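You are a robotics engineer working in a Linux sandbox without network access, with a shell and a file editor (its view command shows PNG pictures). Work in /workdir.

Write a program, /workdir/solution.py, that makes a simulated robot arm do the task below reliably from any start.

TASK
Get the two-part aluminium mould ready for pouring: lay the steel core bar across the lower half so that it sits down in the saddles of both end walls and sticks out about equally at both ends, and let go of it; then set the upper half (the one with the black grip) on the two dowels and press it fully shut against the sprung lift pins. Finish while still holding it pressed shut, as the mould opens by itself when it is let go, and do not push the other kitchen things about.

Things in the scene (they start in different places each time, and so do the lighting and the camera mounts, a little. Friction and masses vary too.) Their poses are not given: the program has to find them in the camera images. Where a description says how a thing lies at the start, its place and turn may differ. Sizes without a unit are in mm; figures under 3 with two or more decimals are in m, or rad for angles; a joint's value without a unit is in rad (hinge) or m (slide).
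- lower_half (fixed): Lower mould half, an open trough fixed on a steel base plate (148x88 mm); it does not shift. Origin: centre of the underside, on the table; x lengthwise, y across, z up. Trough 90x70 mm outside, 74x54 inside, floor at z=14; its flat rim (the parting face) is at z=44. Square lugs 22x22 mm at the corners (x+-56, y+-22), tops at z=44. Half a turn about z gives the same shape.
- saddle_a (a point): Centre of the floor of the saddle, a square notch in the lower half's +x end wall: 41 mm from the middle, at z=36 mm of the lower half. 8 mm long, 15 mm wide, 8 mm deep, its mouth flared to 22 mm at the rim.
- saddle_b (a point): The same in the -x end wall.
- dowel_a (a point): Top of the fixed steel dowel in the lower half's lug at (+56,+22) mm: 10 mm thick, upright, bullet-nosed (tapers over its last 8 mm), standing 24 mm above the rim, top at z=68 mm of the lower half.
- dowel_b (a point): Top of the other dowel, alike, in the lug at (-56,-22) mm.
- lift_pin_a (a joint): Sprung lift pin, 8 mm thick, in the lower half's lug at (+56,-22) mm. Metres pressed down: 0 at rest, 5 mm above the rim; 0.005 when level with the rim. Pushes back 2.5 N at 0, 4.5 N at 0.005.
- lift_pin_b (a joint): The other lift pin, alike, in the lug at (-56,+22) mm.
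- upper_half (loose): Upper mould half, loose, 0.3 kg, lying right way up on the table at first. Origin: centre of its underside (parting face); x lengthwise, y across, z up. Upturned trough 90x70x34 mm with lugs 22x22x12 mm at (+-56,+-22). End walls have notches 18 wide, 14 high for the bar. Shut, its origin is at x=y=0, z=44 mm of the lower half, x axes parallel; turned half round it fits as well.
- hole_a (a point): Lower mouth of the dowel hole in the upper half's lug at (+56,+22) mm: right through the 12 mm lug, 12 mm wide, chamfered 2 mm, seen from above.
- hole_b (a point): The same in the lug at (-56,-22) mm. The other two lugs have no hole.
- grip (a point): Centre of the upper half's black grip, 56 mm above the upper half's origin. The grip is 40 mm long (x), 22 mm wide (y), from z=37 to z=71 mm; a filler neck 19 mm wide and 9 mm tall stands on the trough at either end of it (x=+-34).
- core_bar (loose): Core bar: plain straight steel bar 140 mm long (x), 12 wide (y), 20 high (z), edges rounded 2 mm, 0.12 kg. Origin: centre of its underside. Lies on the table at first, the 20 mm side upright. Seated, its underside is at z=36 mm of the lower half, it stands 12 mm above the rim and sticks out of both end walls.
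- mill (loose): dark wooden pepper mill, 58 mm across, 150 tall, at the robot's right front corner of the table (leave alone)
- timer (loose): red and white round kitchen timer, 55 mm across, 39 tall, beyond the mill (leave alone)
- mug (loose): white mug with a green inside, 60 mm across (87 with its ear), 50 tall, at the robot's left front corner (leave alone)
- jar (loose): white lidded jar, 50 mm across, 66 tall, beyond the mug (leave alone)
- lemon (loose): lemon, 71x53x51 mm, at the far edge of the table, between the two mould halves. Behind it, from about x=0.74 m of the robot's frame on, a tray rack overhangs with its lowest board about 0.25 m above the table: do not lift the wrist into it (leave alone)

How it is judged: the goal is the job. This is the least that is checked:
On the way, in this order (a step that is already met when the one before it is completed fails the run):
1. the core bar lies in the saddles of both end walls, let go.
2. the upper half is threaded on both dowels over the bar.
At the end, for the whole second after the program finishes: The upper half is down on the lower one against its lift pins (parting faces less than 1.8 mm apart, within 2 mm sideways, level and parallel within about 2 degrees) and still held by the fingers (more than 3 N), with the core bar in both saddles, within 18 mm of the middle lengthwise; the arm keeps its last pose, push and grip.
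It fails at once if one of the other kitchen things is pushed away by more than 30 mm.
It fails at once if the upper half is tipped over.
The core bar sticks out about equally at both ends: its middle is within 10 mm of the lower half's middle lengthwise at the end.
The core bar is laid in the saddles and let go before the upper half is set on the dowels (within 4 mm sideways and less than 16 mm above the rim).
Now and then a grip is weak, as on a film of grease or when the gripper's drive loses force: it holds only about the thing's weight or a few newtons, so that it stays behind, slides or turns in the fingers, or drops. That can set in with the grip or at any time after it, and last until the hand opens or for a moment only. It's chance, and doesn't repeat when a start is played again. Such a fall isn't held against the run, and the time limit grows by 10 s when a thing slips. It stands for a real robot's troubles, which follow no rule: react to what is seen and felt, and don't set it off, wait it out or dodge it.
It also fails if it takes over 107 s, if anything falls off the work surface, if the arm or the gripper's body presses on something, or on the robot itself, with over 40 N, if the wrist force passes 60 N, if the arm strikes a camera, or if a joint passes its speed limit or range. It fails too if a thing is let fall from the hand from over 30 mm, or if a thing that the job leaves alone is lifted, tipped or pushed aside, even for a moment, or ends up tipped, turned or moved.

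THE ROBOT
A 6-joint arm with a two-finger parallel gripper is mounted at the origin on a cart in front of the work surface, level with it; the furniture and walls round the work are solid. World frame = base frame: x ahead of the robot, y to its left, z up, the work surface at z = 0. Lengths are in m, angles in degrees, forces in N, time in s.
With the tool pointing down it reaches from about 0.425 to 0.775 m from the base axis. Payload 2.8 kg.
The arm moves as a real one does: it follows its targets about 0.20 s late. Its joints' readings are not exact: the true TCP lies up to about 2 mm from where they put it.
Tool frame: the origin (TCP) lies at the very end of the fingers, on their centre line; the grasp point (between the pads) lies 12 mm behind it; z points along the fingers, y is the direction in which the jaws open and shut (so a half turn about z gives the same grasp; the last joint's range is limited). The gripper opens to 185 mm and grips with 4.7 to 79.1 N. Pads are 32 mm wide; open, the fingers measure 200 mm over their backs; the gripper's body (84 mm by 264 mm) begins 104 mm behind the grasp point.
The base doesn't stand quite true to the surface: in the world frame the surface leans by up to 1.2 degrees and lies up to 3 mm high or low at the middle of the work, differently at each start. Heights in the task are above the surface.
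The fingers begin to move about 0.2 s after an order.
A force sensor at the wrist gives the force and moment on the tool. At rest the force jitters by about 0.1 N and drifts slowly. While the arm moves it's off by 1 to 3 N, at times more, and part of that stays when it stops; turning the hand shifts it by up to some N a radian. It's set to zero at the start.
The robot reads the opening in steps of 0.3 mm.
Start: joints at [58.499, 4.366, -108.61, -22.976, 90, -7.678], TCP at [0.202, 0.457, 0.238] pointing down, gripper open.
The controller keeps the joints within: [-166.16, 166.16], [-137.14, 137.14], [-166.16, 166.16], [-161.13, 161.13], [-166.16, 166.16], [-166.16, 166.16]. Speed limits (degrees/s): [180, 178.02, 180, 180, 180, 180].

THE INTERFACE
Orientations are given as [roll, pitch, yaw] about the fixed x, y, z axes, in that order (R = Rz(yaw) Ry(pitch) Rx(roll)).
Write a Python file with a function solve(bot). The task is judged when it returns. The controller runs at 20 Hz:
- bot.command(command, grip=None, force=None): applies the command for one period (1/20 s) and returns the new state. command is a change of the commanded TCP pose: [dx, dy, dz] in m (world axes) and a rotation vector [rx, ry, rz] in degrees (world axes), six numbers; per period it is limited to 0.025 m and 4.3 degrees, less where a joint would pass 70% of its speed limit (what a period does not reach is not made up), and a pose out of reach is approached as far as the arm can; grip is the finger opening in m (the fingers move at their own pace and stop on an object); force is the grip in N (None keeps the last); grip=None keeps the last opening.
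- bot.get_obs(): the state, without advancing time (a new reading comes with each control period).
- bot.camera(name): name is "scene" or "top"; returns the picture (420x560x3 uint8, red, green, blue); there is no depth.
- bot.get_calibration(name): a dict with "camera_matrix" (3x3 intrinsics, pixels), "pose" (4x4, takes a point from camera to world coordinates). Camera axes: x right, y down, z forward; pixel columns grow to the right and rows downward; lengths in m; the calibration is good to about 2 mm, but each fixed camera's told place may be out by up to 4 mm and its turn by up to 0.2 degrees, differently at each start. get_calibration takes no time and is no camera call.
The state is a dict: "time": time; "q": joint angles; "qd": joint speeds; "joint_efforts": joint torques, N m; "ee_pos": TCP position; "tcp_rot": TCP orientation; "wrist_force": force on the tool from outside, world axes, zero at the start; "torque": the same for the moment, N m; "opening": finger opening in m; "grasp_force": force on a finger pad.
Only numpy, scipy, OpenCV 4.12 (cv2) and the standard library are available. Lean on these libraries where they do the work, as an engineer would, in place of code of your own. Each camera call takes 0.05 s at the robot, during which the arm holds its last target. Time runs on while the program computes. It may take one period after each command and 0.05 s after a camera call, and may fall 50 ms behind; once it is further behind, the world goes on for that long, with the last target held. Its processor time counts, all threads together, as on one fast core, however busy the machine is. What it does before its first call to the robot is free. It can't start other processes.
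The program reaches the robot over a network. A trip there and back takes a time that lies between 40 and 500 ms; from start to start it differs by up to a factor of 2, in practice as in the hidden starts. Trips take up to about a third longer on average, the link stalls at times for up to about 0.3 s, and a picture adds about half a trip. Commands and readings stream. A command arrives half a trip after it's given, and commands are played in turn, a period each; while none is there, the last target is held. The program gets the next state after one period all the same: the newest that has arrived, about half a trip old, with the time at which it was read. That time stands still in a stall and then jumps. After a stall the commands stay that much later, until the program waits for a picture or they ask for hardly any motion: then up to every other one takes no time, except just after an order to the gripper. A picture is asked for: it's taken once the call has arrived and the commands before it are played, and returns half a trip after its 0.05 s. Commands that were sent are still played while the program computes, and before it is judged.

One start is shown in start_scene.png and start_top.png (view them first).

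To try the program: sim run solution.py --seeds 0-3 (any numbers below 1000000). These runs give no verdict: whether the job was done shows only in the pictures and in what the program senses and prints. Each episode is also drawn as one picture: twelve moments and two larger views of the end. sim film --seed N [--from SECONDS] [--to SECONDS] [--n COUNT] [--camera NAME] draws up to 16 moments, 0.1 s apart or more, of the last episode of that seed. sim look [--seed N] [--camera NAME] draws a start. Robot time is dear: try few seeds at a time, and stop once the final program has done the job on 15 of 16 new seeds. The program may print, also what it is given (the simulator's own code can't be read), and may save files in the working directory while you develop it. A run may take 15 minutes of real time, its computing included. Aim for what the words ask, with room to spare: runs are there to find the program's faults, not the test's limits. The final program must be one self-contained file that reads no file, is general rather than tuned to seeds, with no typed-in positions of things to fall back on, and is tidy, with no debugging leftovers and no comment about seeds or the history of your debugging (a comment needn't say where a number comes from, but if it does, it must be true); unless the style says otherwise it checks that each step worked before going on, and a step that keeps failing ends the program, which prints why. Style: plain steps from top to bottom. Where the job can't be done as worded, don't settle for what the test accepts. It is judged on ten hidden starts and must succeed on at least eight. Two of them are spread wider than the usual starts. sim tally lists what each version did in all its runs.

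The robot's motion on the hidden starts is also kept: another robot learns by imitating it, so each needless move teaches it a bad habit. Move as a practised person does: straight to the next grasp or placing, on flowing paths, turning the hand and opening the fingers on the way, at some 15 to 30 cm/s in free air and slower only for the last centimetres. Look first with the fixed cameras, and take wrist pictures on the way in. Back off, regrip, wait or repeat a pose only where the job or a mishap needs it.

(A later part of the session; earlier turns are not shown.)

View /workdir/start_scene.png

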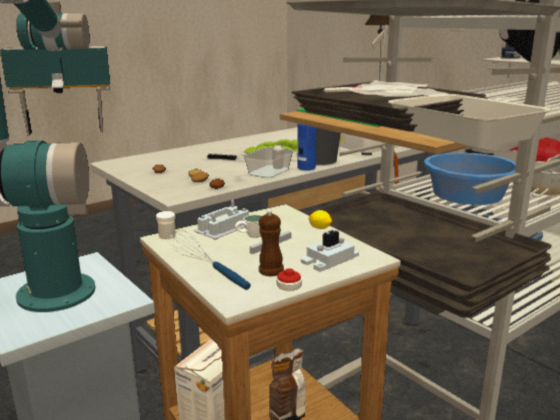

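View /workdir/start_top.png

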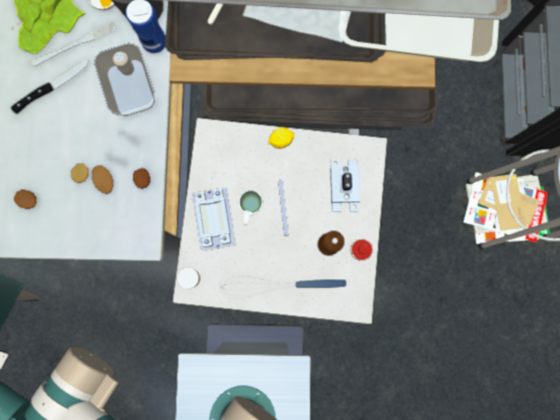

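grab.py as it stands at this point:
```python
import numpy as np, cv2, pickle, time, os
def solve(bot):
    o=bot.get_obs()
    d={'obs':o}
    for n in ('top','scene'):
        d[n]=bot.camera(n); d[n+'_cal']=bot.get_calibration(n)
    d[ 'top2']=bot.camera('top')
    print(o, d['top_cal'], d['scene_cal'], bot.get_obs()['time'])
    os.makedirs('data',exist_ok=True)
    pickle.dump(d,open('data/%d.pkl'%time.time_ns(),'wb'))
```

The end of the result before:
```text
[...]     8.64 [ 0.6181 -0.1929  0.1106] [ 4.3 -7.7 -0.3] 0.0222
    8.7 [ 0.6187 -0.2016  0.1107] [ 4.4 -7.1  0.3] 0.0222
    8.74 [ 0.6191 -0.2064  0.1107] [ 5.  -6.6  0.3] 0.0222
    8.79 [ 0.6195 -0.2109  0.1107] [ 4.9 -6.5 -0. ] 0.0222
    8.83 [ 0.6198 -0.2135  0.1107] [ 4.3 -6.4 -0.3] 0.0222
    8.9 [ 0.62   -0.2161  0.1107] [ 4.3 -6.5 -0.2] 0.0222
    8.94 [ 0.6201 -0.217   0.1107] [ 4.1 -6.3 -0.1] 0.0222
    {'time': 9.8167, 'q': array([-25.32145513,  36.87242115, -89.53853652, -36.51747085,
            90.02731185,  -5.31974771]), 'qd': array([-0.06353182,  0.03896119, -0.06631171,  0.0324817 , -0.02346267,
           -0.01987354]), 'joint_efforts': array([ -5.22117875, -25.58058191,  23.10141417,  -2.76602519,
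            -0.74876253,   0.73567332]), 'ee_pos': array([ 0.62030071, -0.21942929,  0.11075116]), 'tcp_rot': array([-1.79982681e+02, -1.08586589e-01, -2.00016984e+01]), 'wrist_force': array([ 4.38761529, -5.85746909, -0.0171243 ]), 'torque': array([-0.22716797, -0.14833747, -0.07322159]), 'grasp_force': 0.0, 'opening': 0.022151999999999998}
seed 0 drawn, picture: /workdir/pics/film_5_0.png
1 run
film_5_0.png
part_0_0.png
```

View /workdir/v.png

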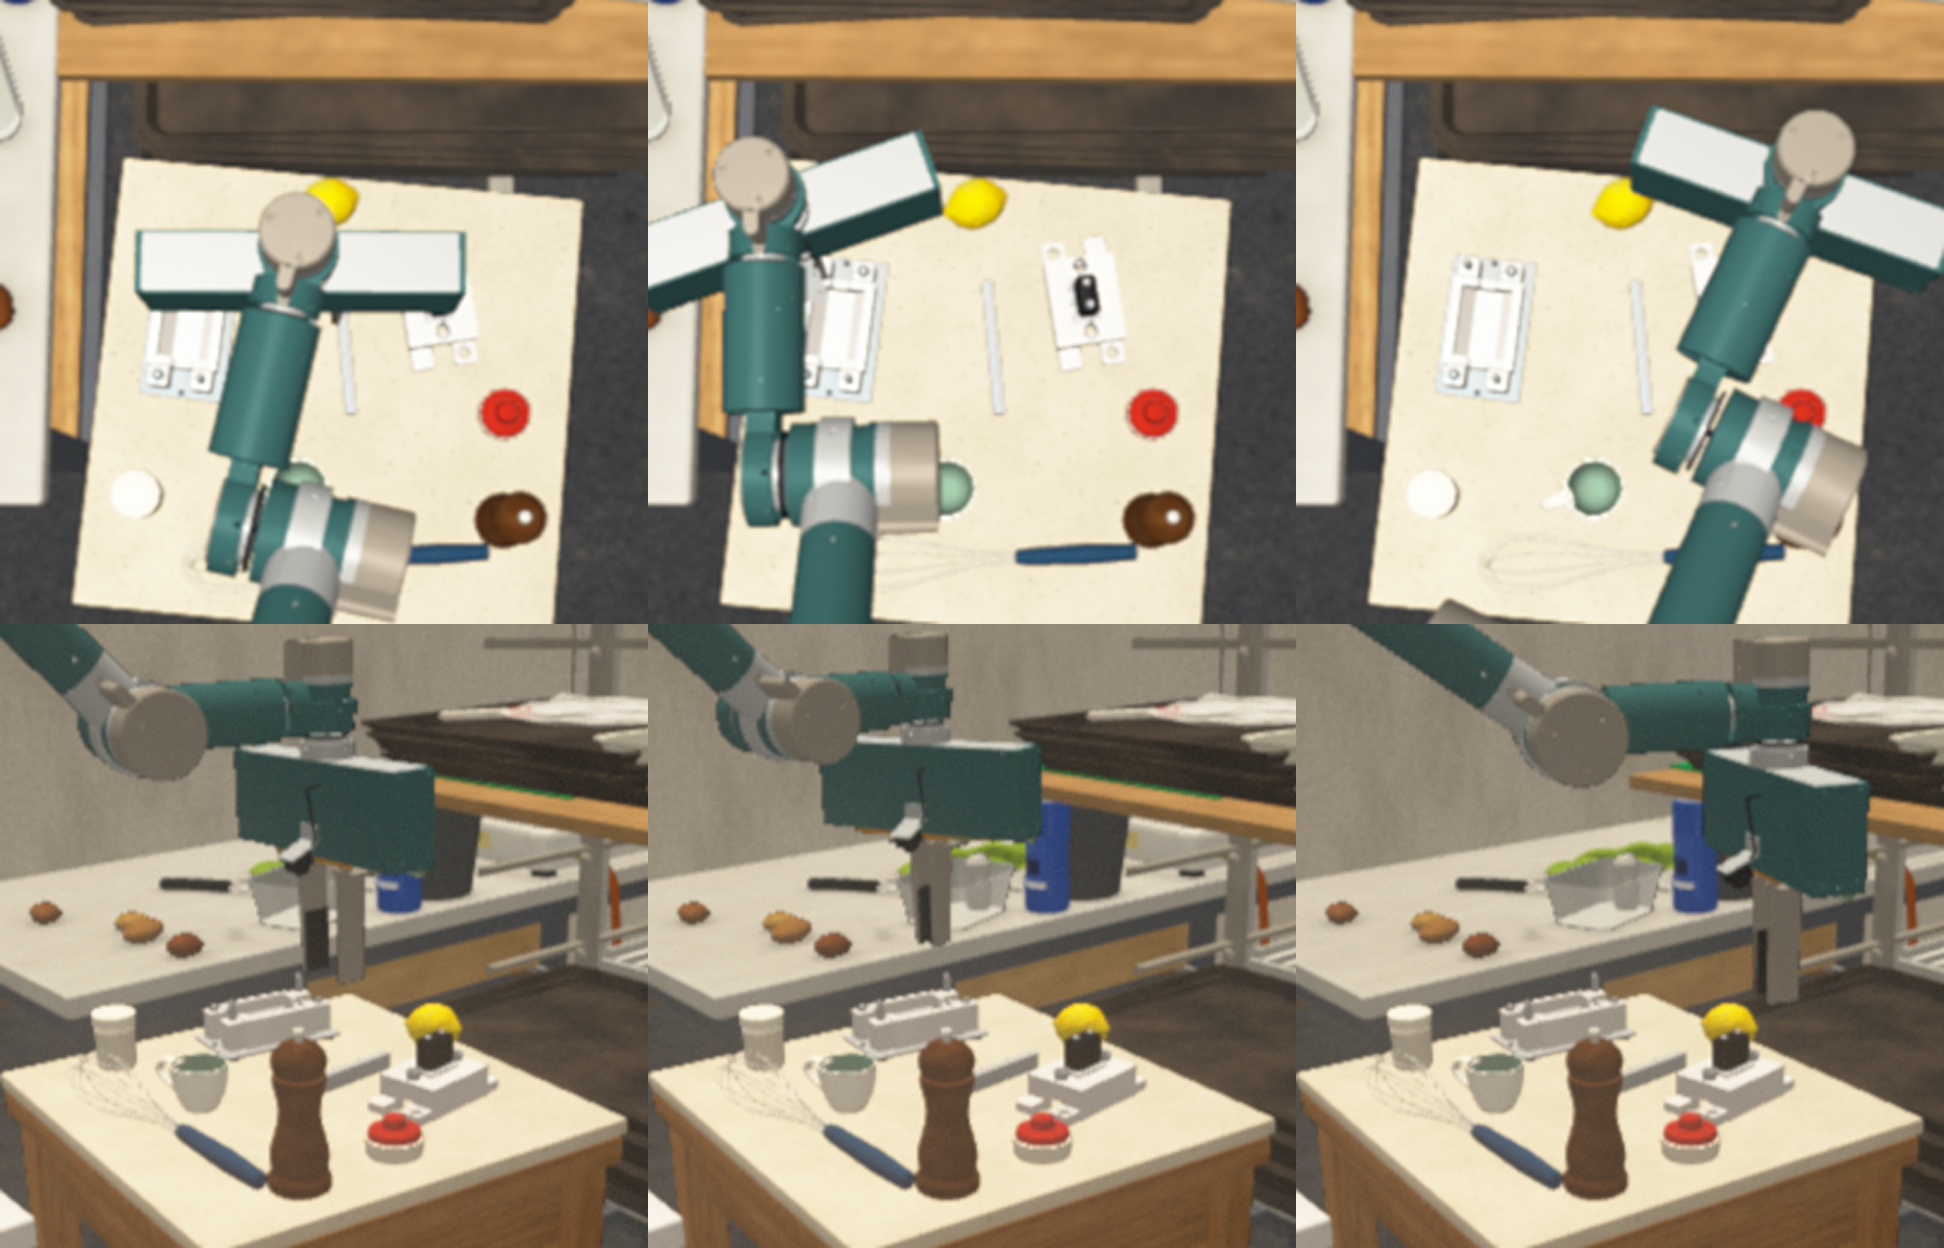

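```bash
cd /workdir; cat > m.py <<'E'
import pickle,glob,cv2,numpy as np
from scipy.spatial.transform import Rotation as Ro
S=pickle.load(open(sorted(glob.glob('probe_*.pkl'))[-1],'rb'))
def proj(cal,P):
    T=cal['pose'];p=(np.atleast_2d(P)-T[:3,3])@T[:3,:3];u=p@cal['camera_matrix'].T;return u[:,:2]/u[:,2:]
def box(x0,x1,y0,y1,z0,z1):
    V=np.array([[x,y,z] for x in(x0,x1) for y in(y0,y1) for z in(z0,z1)])
    return [(V[i],V[j]) for i in range(8) for j in range(i) if bin(i^j).count('1')==1]
out=[]
for n in('top','scene'):
  row=[]
  for s in S[1:]:
    o=s['obs'];R=Ro.from_euler('xyz',o['tcp_rot'],degrees=True).as_matrix();cal=s[n+'_cal']
    c=proj(cal,o['ee_pos']+[0,0,.17])[0].astype(int)-80; k=4
    im=cv2.resize(s[n][c[1]:c[1]+160,c[0]:c[0]+160,::-1],None,fx=k,fy=k,interpolation=2)
    for a,b in box(-.026,.026,-.132,.132,-.116,-.21)+box(-.016,.016,-o['opening']/2-.0075,o['opening']/2+.0075,0,-.1)+box(-.07,-.026,-.015,.015,-.11,-.14):
        u=(proj(cal,np.array([a,b])@R.T+o['ee_pos'])-c+.5)*k-.5
        cv2.line(im,*[tuple((x*16).astype(int)) for x in u],(0,0,255),1,16,4)
    row.append(im)
  out.append(np.hstack(row))
cv2.imwrite('v.png',np.vstack(out))
def ray(cal,u,z):
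    T=cal['pose'];d=T[:3,:3]@np.linalg.solve(cal['camera_matrix'],[*u,1]);return T[:3,3]+d*(z-T[2,3])/d[2]
for z in(.25,.27):
  print([ray(S[0]['top_cal'],u,z).round(3) for u in((175,93),(380,93))])
print([ray(S[0]['top_cal'],np.array(u)/2.4+[150,60],0).round(3) for u in((125,158),(583,200),(73,603))])
E
python3 m.py
```

View /workdir/v.png

View /workdir/pics/film_5_0.png

```text
[array([0.744, 0.156, 0.25 ]), array([ 0.744, -0.277,  0.25 ])]
[array([0.737, 0.152, 0.27 ]), array([ 0.737, -0.274,  0.27 ])]
[array([0.744, 0.137, 0.   ]), array([ 0.699, -0.351,  0.   ]), array([0.275, 0.179, 0.   ])]
```

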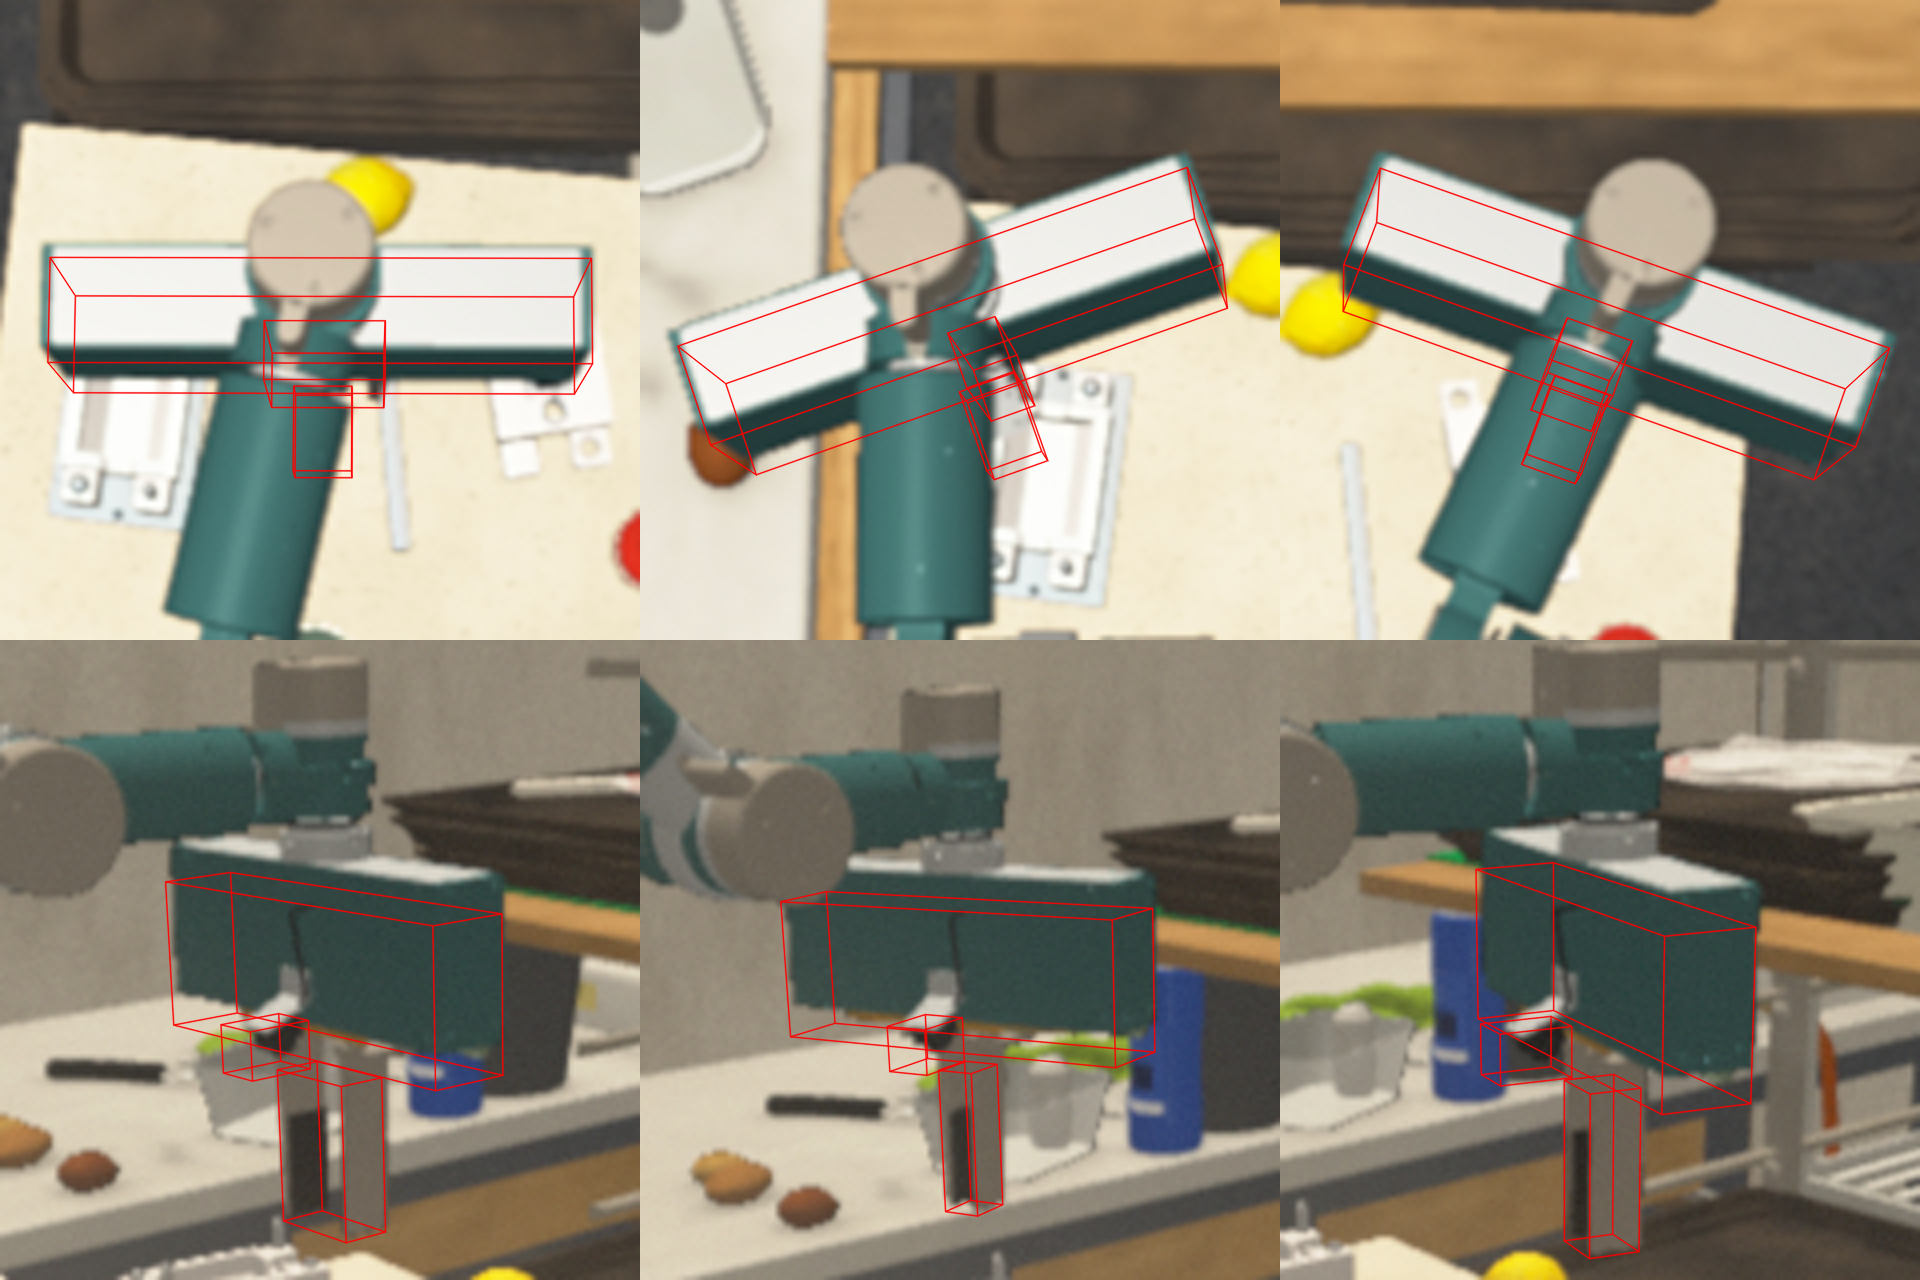

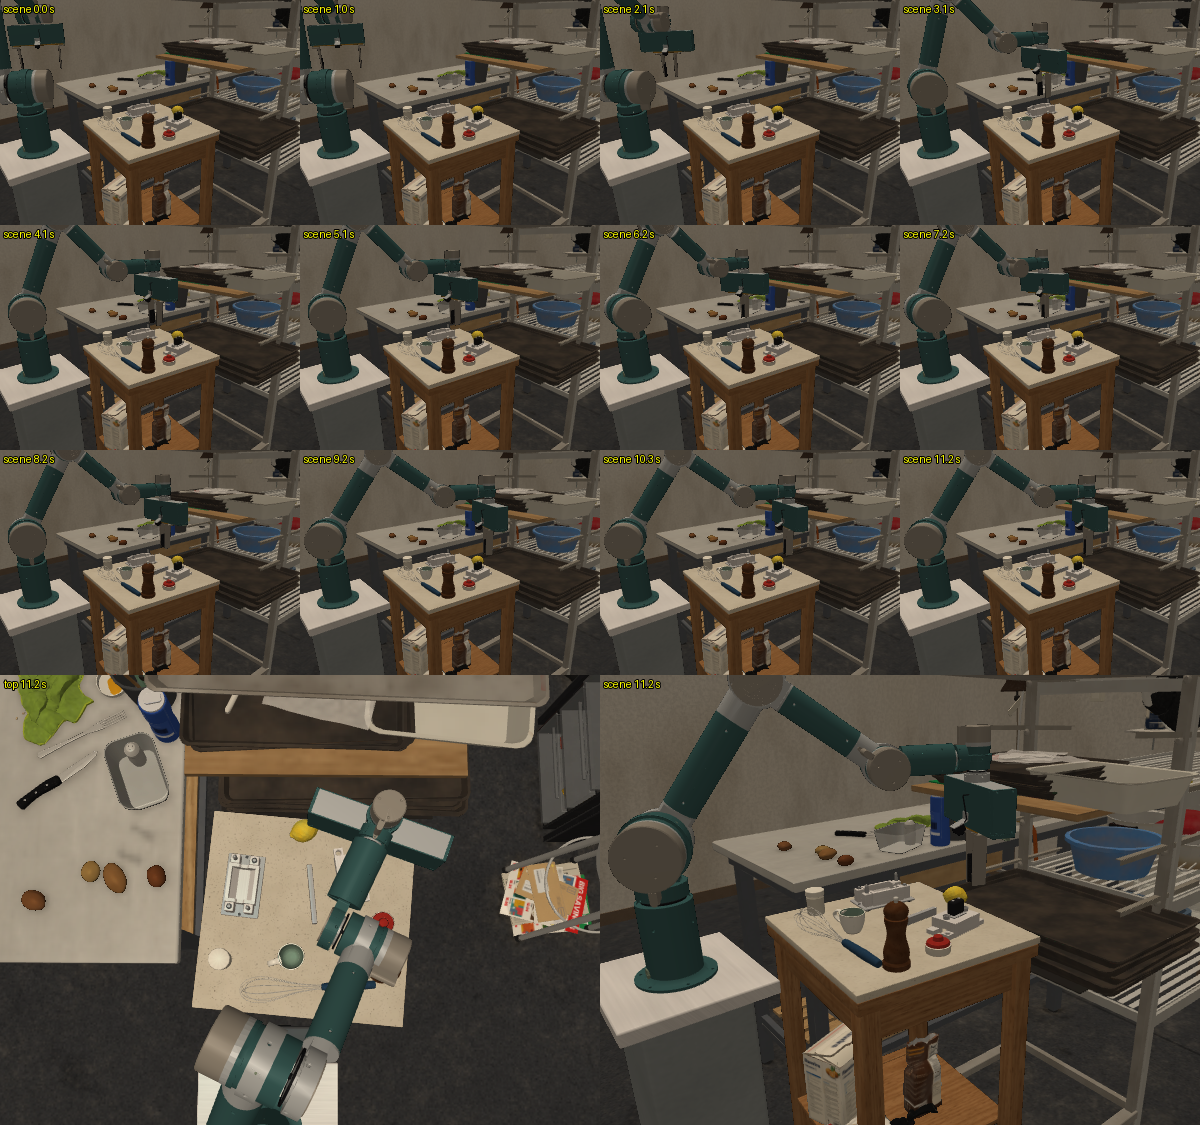

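```bash
cd /workdir; rm data/*; cat > grab.py <<'E'
import pickle, time
def solve(bot):
    d={'obs':bot.get_obs()}
    for n in ('top','scene'):
        d[n]=bot.camera(n); d[n+'_cal']=bot.get_calibration(n)
    f='data/t%d.pkl'%time.time_ns(); print(f)
    pickle.dump(d,open(f,'wb'))
E
sim run grab.py --seeds 0-27 > g.log; python3 - <<'E'
import re,os
for s,f in re.findall(r'seed (\d+): ran.*?(data/t\d+.pkl)',open('g.log').read(),re.S): os.rename(f,'data/s%03d.pkl'%int(s))
E
tail -3 g.log; ls data | wc -l
cat > d.py <<'E'
import pickle,glob,cv2,numpy as np
out=[]
for f in sorted(glob.glob('data/s*.pkl')):
    d=pickle.load(open(f,'rb'));cal=d['top_cal'];T=np.linalg.inv(cal['pose']);H=cal['camera_matrix']@T[:3][:,[0,1,3]]
    A=np.array([[0,-.002,.78],[-.002,0,.2],[0,0,1]])
    im=cv2.warpPerspective(d['top'],H@A,(290,280),flags=cv2.WARP_INVERSE_MAP|1)
    lab=cv2.cvtColor(im.astype(np.float32)/255,cv2.COLOR_RGB2Lab)
    bg=np.median(lab[60:220,50:240].reshape(-1,3),0)
    out.append(np.clip(128+(lab-bg)*[5,15,15],0,255).astype(np.uint8)[:190,:,::-1])
cv2.imwrite('v.png',np.vstack([np.hstack(out[i:i+7]) for i in range(0,28,7)]))
E
python3 d.py
```

View /workdir/v.png

```text
  printed:
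    data/t1799213225932695878.pkl
28 run
28
```

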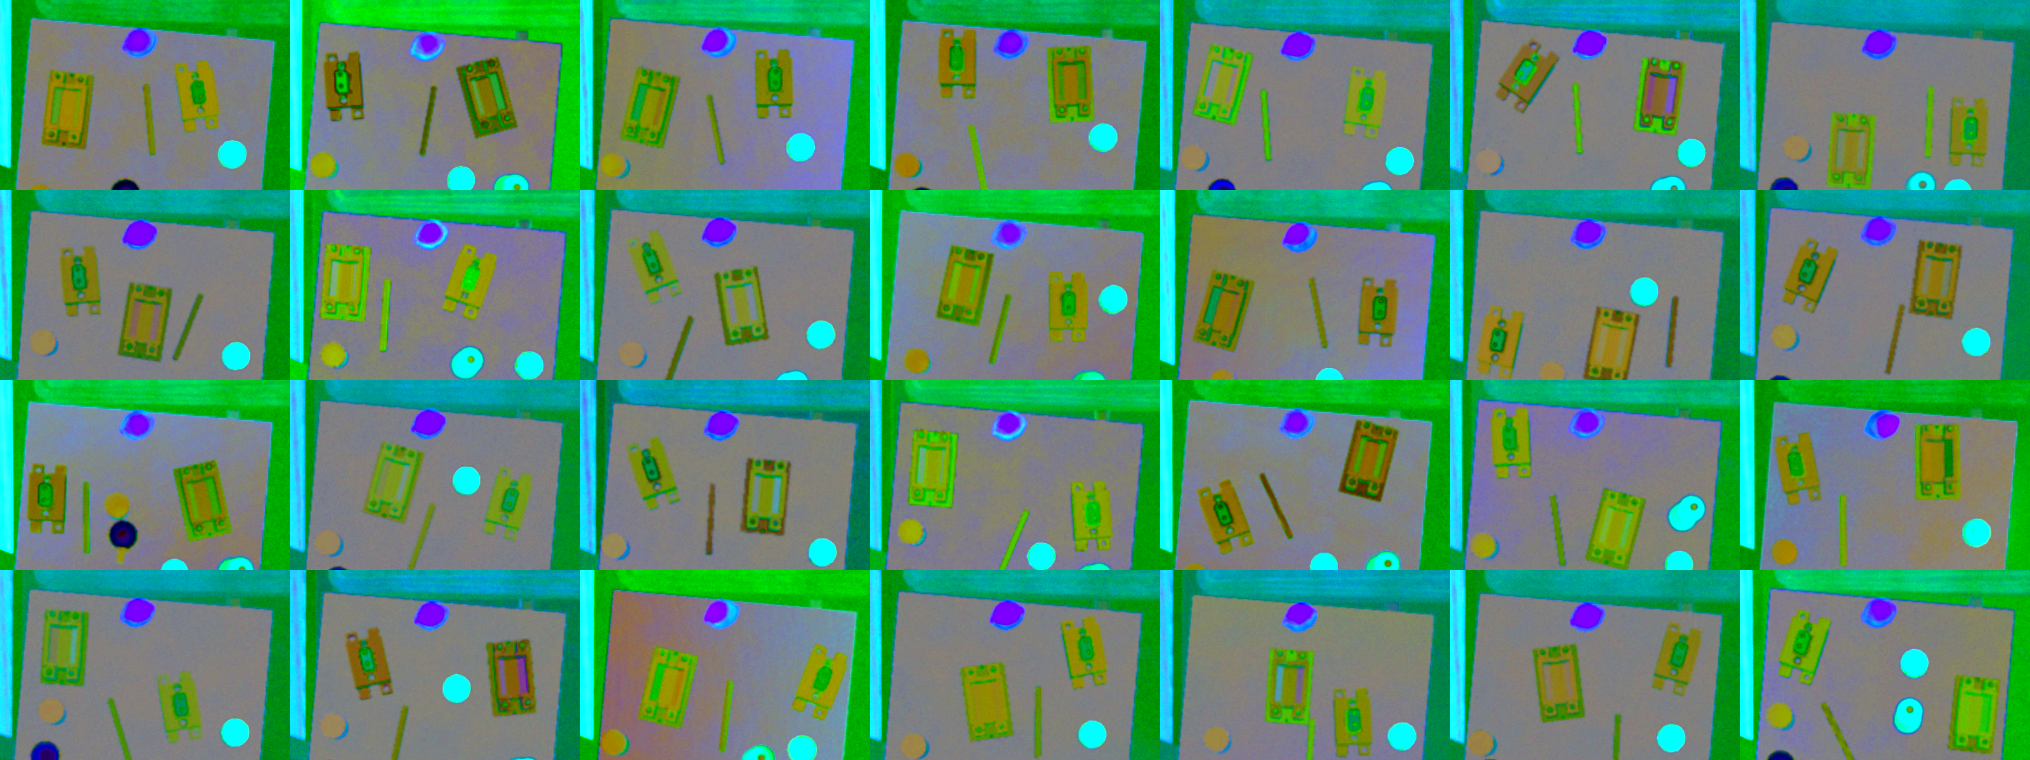

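```bash
cd /workdir; cat > vision.py <<'E'
import cv2
import numpy as np
from scipy.optimize import least_squares
from scipy.spatial.transform import Rotation

cv2.setNumThreads(1)
MM = 0.001


class Failure(Exception):
    """A step that cannot be completed."""


# ---------------------------------------------------------------- geometry

def pose(x=0.0, y=0.0, z=0.0, roll=0.0, pitch=0.0, yaw=0.0):
    """4x4 transform from metres and degrees."""
    frame = np.eye(4)
    frame[:3, :3] = Rotation.from_euler("xyz", [roll, pitch, yaw], degrees=True).as_matrix()
    frame[:3, 3] = x, y, z
    return frame


def apply(frame, points):
    return np.asarray(points) @ frame[:3, :3].T + frame[:3, 3]


def relative(base, frame):
    return np.linalg.inv(base) @ frame


def heading(frame):
    """Turn of a frame's x axis in degrees, within +-90: all parts fit either way round."""
    return (np.degrees(np.arctan2(frame[1, 0], frame[0, 0])) + 90) % 180 - 90


def block(paint, x, y, length, width, z0, z1):
    """Upright prism (paint, outline, bottom, top), given in mm."""
    outline = np.array([[1, 1], [-1, 1], [-1, -1], [1, -1]]) * [length / 2, width / 2] + [x, y]
    return paint, outline * MM, z0 * MM, z1 * MM


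def peg(paint, x, y, diameter, z0, z1):
    angles = np.radians(np.arange(0, 360, 30))
    outline = np.c_[np.cos(angles), np.sin(angles)] * diameter / 2 + [x, y]
    return paint, outline * MM, z0 * MM, z1 * MM


# Shapes as seen from above, from the bottom up. Faces of one paint that look the same
# way share a colour, which is estimated from the picture.
ENDS = (1, -1)
LOWER = ([block("plate", 0, 0, 148, 88, 0, 5)]
         + [peg("screw", 66 * s, 0, 7, 5, 6) for s in ENDS]
         + [block("floor", 0, 0, 74, 54, 14, 14)]
         + [block(f"fillet{s}", 0, 20 * s, 74, 14, 20, 20) for s in ENDS]
         + [block("body", 41 * s, 0, 8, 22, 5, 36) for s in ENDS]
         + [block("body", 0, 31 * s, 90, 8, 5, 44) for s in ENDS]
         + [block("body", 41 * s, 19 * t, 8, 18, 5, 44) for s in ENDS for t in ENDS]
         + [block("body", 56 * s, 22 * t, 22, 22, 5, 44) for s in ENDS for t in ENDS]
         + [peg("bore", 56 * s, -22 * s, 11, 44.1, 44.1) for s in ENDS]
         + [peg("pin", 56 * s, -22 * s, 8, 44, 49) for s in ENDS]
         + [peg("dowel", 56 * s, 22 * s, 10, 44, 62) for s in ENDS])
UPPER = ([block("body", 56 * s, 22 * t, 22, 22, 0, 12) for s in ENDS for t in ENDS]
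         + [peg("hole", 56 * s, 22 * s, 12, 12.1, 12.1) for s in ENDS]
         + [block("body", 0, 0, 90, 70, 0, 34)]
         + [peg("neck", 34 * s, 0, 19, 34, 43) for s in ENDS]
         + [peg("filler", 34 * s, 0, 12, 43.1, 43.1) for s in ENDS]
         + [block("grip", 0, 0, 40, 22, 37, 71)]
         + [peg("screw", 10 * s, 0, 7, 71.1, 71.1) for s in ENDS])
BAR = [block("bar", 0, 0, 140, 11, 1, 19)]
FALLEN_BAR = [block("bar", 0, 0, 140, 19, 1, 11)]
HAND = [block("case", 0, 0, 52, 264, 124, 227), block("lid", 0, 0, 50, 256, 228, 228)]


# ---------------------------------------------------------------- vision

class Picture:
    """One camera picture with its calibration."""

    def __init__(self, bot, name):
        self.rgb = bot.camera(name).astype(np.float32)
        calibration = bot.get_calibration(name)
        self.eye = calibration["pose"][:3, 3]
        self.matrix = calibration["camera_matrix"] @ np.linalg.inv(calibration["pose"])[:3]

    def project(self, points):
        pixels = np.asarray(points) @ self.matrix[:, :3].T + self.matrix[:, 3]
        return pixels[..., :2] / pixels[..., 2:]

    def homography(self, frame):
        """Takes (x, y) on a frame's z = 0 plane to pixels."""
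        return (self.matrix @ frame)[:, [0, 1, 3]]

    def on_plane(self, frame, pixels):
        """(x, y) on a frame's z = 0 plane of what these pixels see."""
        pixels = np.asarray(pixels, float)
        inverse = np.linalg.inv(self.homography(frame))
        return cv2.perspectiveTransform(pixels.reshape(-1, 1, 2), inverse).reshape(pixels.shape)


def edge_points(picture, start, end, inside, reach):
    """Sub-pixel points of the bright-to-dark edge near a line between two pixels."""
    normal = np.array([end[1] - start[1], start[0] - end[0]]) / np.linalg.norm(end - start)
    normal *= np.sign(normal @ (start - inside))
    steps = np.arange(-reach, reach + 0.1, 0.5)
    bases = start + np.linspace(0.04, 0.96, 50)[:, None] * (end - start)
    grid = (bases[:, None] + steps[:, None] * normal).astype(np.float32)
    profiles = cv2.remap(picture.rgb, grid, None, cv2.INTER_LINEAR).mean(axis=2)
    drops = np.clip(-np.gradient(profiles, axis=1), 0, None)
    peaks = drops.argmax(axis=1)
    drops *= np.abs(np.arange(len(steps)) - peaks[:, None]) <= 3
    offsets = drops @ steps / (drops.sum(axis=1) + 1e-6)
    return (bases + offsets[:, None] * normal)[drops.sum(axis=1) > 25]


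def find_table(top, scene):
    """The table's frame (z square to the surface) and its corners in the top picture."""
    grey = top.rgb.mean(axis=2).astype(np.uint8)
    _, bright = cv2.threshold(grey, 0, 1, cv2.THRESH_OTSU)
    bright = cv2.morphologyEx(bright, cv2.MORPH_OPEN, np.ones((9, 9), np.uint8))
    outlines, _ = cv2.findContours(bright, cv2.RETR_EXTERNAL, cv2.CHAIN_APPROX_SIMPLE)
    ahead = tuple(top.project([np.mean(REACH), 0, 0]))
    outline = max(outlines, key=lambda c: cv2.pointPolygonTest(cv2.convexHull(c), ahead, True))
    corners = cv2.boxPoints(cv2.minAreaRect(outline)).astype(float)
    lines = []
    for i in range(4):
        points = edge_points(top, corners[i - 1], corners[i], corners.mean(axis=0), 9)
        dx, dy, x, y = cv2.fitLine(points, cv2.DIST_WELSCH, 0.5, 0.01, 0.01).ravel()
        lines.append(np.cross([x, y, 1], [x + dx, y + dy, 1]))
    corners = np.cross(lines, np.roll(lines, -1, axis=0))
    corners = corners[:, :2] / corners[:, 2:]
    middle = top.on_plane(pose(), corners).mean(axis=0)

    def seen_from_side(roll, pitch):
        table = pose(*middle, 0, roll, pitch)
        return scene.project(apply(table, np.c_[top.on_plane(table, corners), np.zeros(4)]))

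    level = seen_from_side(0, 0)
    edges = [edge_points(scene, level[i - 1], level[i], level.mean(axis=0), 9) for i in range(4)]

    def misfit(p):
        ends = seen_from_side(*p[:2]) + p[2:]
        errors = [p / [1.5, 1.5, 4, 4]]
        for i, points in enumerate(edges):
            dx, dy = ends[i] - ends[i - 1]
            errors.append((points - ends[i]) @ [dy, -dx] / np.hypot(dx, dy))
        return np.concatenate(errors)

    rough = least_squares(misfit, np.zeros(4), loss="soft_l1", f_scale=0.5, xtol=1e-3).x
    res = least_squares(misfit, rough, loss="cauchy", f_scale=0.4, xtol=1e-3)
    roll, pitch = res.x[:2]
    DBG['table'] = res.x, np.mean(np.abs(res.fun) < .6), len(res.fun), edges
    return pose(*middle, 0, *np.clip([roll, pitch], -1.2, 1.2)), corners


def draw(picture, shape, frame, corner, size):
    """How much of each pixel of a window the background and each kind of face cover."""
    fine = 4
    eye = apply(np.linalg.inv(frame), picture.eye)
    faces = []
    for paint, outline, z0, z1 in shape:
        count = len(outline)
        points = np.c_[np.tile(outline, (2, 1)), np.repeat([z0, z1], count)]
        pixels = (picture.project(apply(frame, points)) - corner + 0.5) * fine - 0.5
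        pixels = np.round(pixels * 16).astype(np.int32)
        faces.append((z1, 1, (paint, "top"), pixels[count:]))
        for i in range(count if z1 > z0 else 0):
            j = (i + 1) % count
            dx, dy = outline[j] - outline[i]
            if dy * (eye[0] - outline[i, 0]) > dx * (eye[1] - outline[i, 1]):
                side = (np.sign(dx), np.sign(dy)) if count == 4 else "round"
                faces.append((z1, 0, (paint, side), pixels[[i, j, j + count, i + count]]))
    labels, kinds = np.zeros((size[1] * fine, size[0] * fine), np.uint8), {}
    for _, _, kind, pixels in sorted(faces, key=lambda face: face[:2]):
        cv2.fillConvexPoly(labels, pixels, kinds.setdefault(kind, len(kinds) + 1), shift=4)
    layers = [cv2.resize(cv2.compare(labels, k, cv2.CMP_EQ), size, interpolation=cv2.INTER_AREA)
              for k in range(len(kinds) + 1)]
    return cv2.GaussianBlur(np.dstack(layers) / np.float32(255), (5, 5), BLUR)


def fit(picture, shape, frame, background, usable, rounds=8):
    """Slides and turns a shape in its own plane until its drawing matches the picture.

    Returns the pose, and the share of the picture's departure from the background that
    the shape explains.
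    """
    hull = np.vstack([np.c_[outline, np.full(len(outline), z)]
                      for _, outline, z0, z1 in shape for z in (z0, z1)])
    pixels = picture.project(apply(frame, hull))
    corner = np.maximum(pixels.min(axis=0).astype(int) - 7, 0)
    window = np.s_[corner[1]:int(pixels[:, 1].max()) + 8, corner[0]:int(pixels[:, 0].max()) + 8]
    seen, behind, usable = picture.rgb[window], background[window], usable[window]
    size = seen.shape[1::-1]
    grid = np.dstack(np.meshgrid(np.arange(size[0]), np.arange(size[1]))) + corner
    middle = pose(z=hull[:, 2].mean())
    trust = np.ones(usable.shape, np.float32)
    for _ in range(rounds):
        cover = draw(picture, shape, frame, corner, size)
        near = cv2.dilate((cover[..., 0] < 0.9).view(np.uint8), np.ones((5, 5), np.uint8))
        used = usable & (near > 0)
        rest = seen - cover[..., :1] * behind
        faces, weight = cover[used][:, 1:], trust[used][:, None]
        colours = np.linalg.solve(faces.T @ (weight * faces) + 0.01 * np.eye(faces.shape[1]),
                                  faces.T @ (weight * rest[used]) + 0.01 * behind.mean(axis=(0, 1)))
        error = rest - cover[..., 1:] @ colours
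        square = (error ** 2).sum(axis=2)
        trust = 1 / (1 + square / (6 * np.median(square[used]) + 200))
        slopes = [(slope[:, 1:] @ colours + slope[:, :1] * behind[used])
                  for slope in (s[used] for s in np.gradient(cover, axis=(1, 0)))]
        points = np.c_[picture.on_plane(frame @ middle, grid[used]), np.zeros(used.sum())]
        columns = []
        for nudge in pose(x=MM), pose(y=MM), pose(yaw=1):
            flow = picture.project(apply(frame @ middle @ nudge, points)) - grid[used]
            columns.append(-(slopes[0] * flow[:, :1] + slopes[1] * flow[:, 1:]).ravel())
        jacobian, weight = np.array(columns), np.repeat(trust[used], 3)
        step = np.linalg.solve((jacobian * weight) @ jacobian.T + np.eye(3),
                               (jacobian * weight) @ error[used].ravel())
        step = np.clip(step, -3, 3)
        frame = frame @ pose(step[0] * MM, step[1] * MM, yaw=step[2])
        if np.abs(step).max() < 0.05:
            break
    DBG['fit'] = seen, seen - error, used, _
    return frame, 1 - square[used].sum() / ((seen - behind)[used] ** 2).sum()


CELL = 3 * MM       # grid of the coarse search
SPAN = 200          # cells across that grid


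def plan_view(picture, image, frame):
    """An image resampled on the search grid, centred on a frame's z = 0 plane."""
    cells = np.array([[CELL, 0, -CELL * SPAN / 2], [0, CELL, -CELL * SPAN / 2], [0, 0, 1]])
    return cv2.warpPerspective(image.astype(np.float32), picture.homography(frame) @ cells,
                               (SPAN, SPAN), flags=cv2.WARP_INVERSE_MAP | cv2.INTER_LINEAR)


def search(evidence, length, width, centre=None):
    """Best (x, y, yaw) of a rectangle with evidence inside it and none around it."""
    x, y = np.meshgrid(*[np.arange(-30, 31) * CELL] * 2)
    best = (-np.inf,)
    for yaw in range(-90, 90, 5):
        c, s = np.cos(np.radians(yaw)), np.sin(np.radians(yaw))
        outside = np.maximum(np.abs(c * x + s * y) - length / 2, np.abs(c * y - s * x) - width / 2)
        kernel = np.clip(-outside / CELL * 2, -1, 1) * (outside < 3 * CELL)
        score = cv2.filter2D(evidence, -1, kernel / kernel[kernel > 0].sum(),
                             borderType=cv2.BORDER_CONSTANT)
        _, peak, _, cell = cv2.minMaxLoc(score, centre)
        best = max(best, (peak, *((np.array(cell) - SPAN / 2) * CELL), yaw))
    return best[1:]


def silhouette(picture, shape, frame, margin):
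    """Mask of the pixels within a margin of a shape's outline."""
    points = [np.c_[outline, np.full(len(outline), z)]
              for _, outline, z0, z1 in shape for z in (z0, z1)]
    hull = cv2.convexHull(np.round(picture.project(apply(frame, np.vstack(points)))).astype(np.int32))
    mask = cv2.fillConvexPoly(np.zeros(picture.rgb.shape[:2], np.uint8), hull, 1)
    return cv2.dilate(mask, np.ones((2 * margin + 1,) * 2, np.uint8)) > 0


class Survey:
    """A top picture of the table, sorted into bare surface, metal, black and brown."""

    def __init__(self, picture, table, corners):
        self.picture, self.table = picture, table
        rgb = picture.rgb
        inside = cv2.fillConvexPoly(np.zeros(rgb.shape[:2], np.uint8), np.int32(corners.round()), 1)
        self.inside = cv2.erode(inside, np.ones((5, 5), np.uint8)) > 0
        v, u = np.indices(inside.shape, np.float32) / 100
        terms = np.dstack([u ** i * v ** j for i in range(4) for j in range(4 - i)])
        samples, colours = terms[self.inside][::7].astype(float), rgb[self.inside][::7]
        error = colours - np.median(colours, axis=0)
        for _ in range(6):
            odd = np.abs(error[:, 2] - error[:, 0]) + np.abs(error.mean(axis=1))
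            bare = odd < np.quantile(odd, 0.65)
            weights = np.linalg.lstsq(samples[bare], colours[bare], rcond=None)[0]
            error = colours - samples @ weights
        self.surface = np.clip(terms @ weights, 30, 255).astype(np.float32)
        red, green, blue = cv2.split(cv2.GaussianBlur(rgb, (3, 3), 0.6) / self.surface)
        self.metal = np.clip((blue - (red + green) / 2) / 0.06, 0, 1) * (red > 0.6) * self.inside
        self.black = (green < 0.5) & (np.abs(blue - red) < 0.1) & (inside > 0)
        self.brown = (red < 0.7) & (red - blue > 0.05) & (red > green)

    def find(self, name, shape, evidence, size, height, usable):
        x, y, yaw = search(plan_view(self.picture, evidence * usable, self.table @ pose(z=height)), *size)
        frame, match = fit(self.picture, shape, self.table @ pose(x, y, yaw=yaw), self.surface,
                           self.inside & usable, rounds=12)
        return frame, match

REACH = (0.425, 0.775)
BLUR = 0.7
DBG = {}
E
cat > tv.py <<'E'
import pickle,glob,time,sys
from vision import *
import vision
class Fake:
    def __init__(s,d): s.d=d
    def camera(s,n): return s.d[n]
    def get_calibration(s,n): return s.d[n+'_cal']
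if __name__=='__main__':
  out=[];ms=[]
  for f in sorted(glob.glob('data/s*.pkl')):
    b=Fake(pickle.load(open(f,'rb')));t0=time.time()
    top,scene=Picture(b,'top'),Picture(b,'scene')
    table,corners=find_table(top,scene);t1=time.time()
    print(f,DBG['table'][0].round(2),round(DBG['table'][1],2),DBG['table'][2],table[:2,3].round(3),end=' ')
    S=Survey(top,table,corners);t2=time.time()
    ms.append(np.dstack([S.metal,S.black,S.brown])[100:340,160:400]*255)
    print(round(t1-t0,3),round(t2-t1,3))
  cv2.imwrite('v.png',np.vstack([np.hstack(ms[i:i+7]) for i in range(0,28,7)]).astype(np.uint8))
E
python3 tv.py
```

View /workdir/v.png

```text
data/s000.pkl [ 0.77  0.24 -0.54 -1.47] 0.87 200 [ 0.488 -0.084] 0.019 0.024
data/s001.pkl [0.26 0.83 2.9  0.23] 0.75 204 [ 0.482 -0.08 ] 0.015 0.019
data/s002.pkl [ 0.98 -0.33 -2.66  0.23] 0.76 203 [ 0.489 -0.083] 0.015 0.019
data/s003.pkl [ 0.29 -1.25 -1.18  1.4 ] 0.77 204 [ 0.485 -0.088] 0.016 0.014
data/s004.pkl [-0.2   0.59  0.68  0.18] 0.83 202 [ 0.482 -0.082] 0.014 0.017
data/s005.pkl [ 1.02 -0.13 -0.9   1.16] 0.78 204 [ 0.485 -0.084] 0.015 0.017
data/s006.pkl [-0.01  1.01 -1.23 -3.08] 0.87 201 [ 0.484 -0.085] 0.016 0.018
data/s007.pkl [ 1.06 -0.36  0.59 -0.23] 0.82 203 [ 0.484 -0.085] 0.014 0.017
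data/s008.pkl [-0.17  0.39  1.48  0.25] 0.82 195 [ 0.484 -0.088] 0.015 0.018
data/s009.pkl [-0.22  0.64 -2.74 -0.11] 0.85 201 [ 0.489 -0.085] 0.015 0.016
data/s010.pkl [ 0.49  0.8   0.63 -1.78] 0.77 196 [ 0.485 -0.083] 0.017 0.016
data/s011.pkl [ 3.7  -0.62  0.08  0.57] 0.32 204 [ 0.479 -0.086] 0.02 0.019
data/s012.pkl [-0.42 -1.01  0.79  1.72] 0.83 204 [ 0.485 -0.083] 0.016 0.018
data/s013.pkl [ 0.51  0.42 -1.8   0.36] 0.8 201 [ 0.491 -0.083] 0.015 0.021
data/s014.pkl [-0.3  -0.61  0.22 -0.4 ] 0.89 203 [ 0.483 -0.081] 0.014 0.02
data/s015.pkl [ 1.33 -0.48  0.51  2.53] 0.85 204 [ 0.485 -0.082] 0.015 0.017
data/s016.pkl [-0.5   0.65  0.26 -1.42] 0.84 204 [ 0.481 -0.089] 0.015 0.021
data/s017.pkl [ 0.87 -0.12  0.77 -0.45] 0.72 201 [ 0.482 -0.083] 0.015 0.018
data/s018.pkl [ 0.52 -1.15  1.94  0.63] 0.75 201 [ 0.487 -0.08 ] 0.015 0.021
data/s019.pkl [ 0.9  -1.03 -1.39  2.69] 0.77 201 [ 0.487 -0.08 ] 0.016 0.02
data/s020.pkl [ 0.93 -0.9   1.69  0.86] 0.47 196 [ 0.484 -0.091] 0.02 0.018
data/s021.pkl [-0.33  0.95 -0.51 -1.61] 0.83 196 [ 0.488 -0.081] 0.015 0.02
data/s022.pkl [-0.26  0.55 -2.09  1.65] 0.81 201 [ 0.483 -0.089] 0.016 0.016
data/s023.pkl [-0.77 -0.28 -0.78 -1.36] 0.84 198 [ 0.486 -0.088] 0.015 0.015
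data/s024.pkl [ 1.05 -0.84  1.34  0.71] 0.81 202 [ 0.483 -0.08 ] 0.015 0.016
data/s025.pkl [-0.12  0.91  2.36  1.48] 0.87 199 [ 0.48  -0.087] 0.015 0.02
data/s026.pkl [-0.17 -0.07  0.14  1.78] 0.82 200 [ 0.48 -0.08] 0.017 0.019
data/s027.pkl [ 0.74 -0.74 -1.63 -0.29] 0.85 198 [ 0.488 -0.084] 0.016 0.02
```

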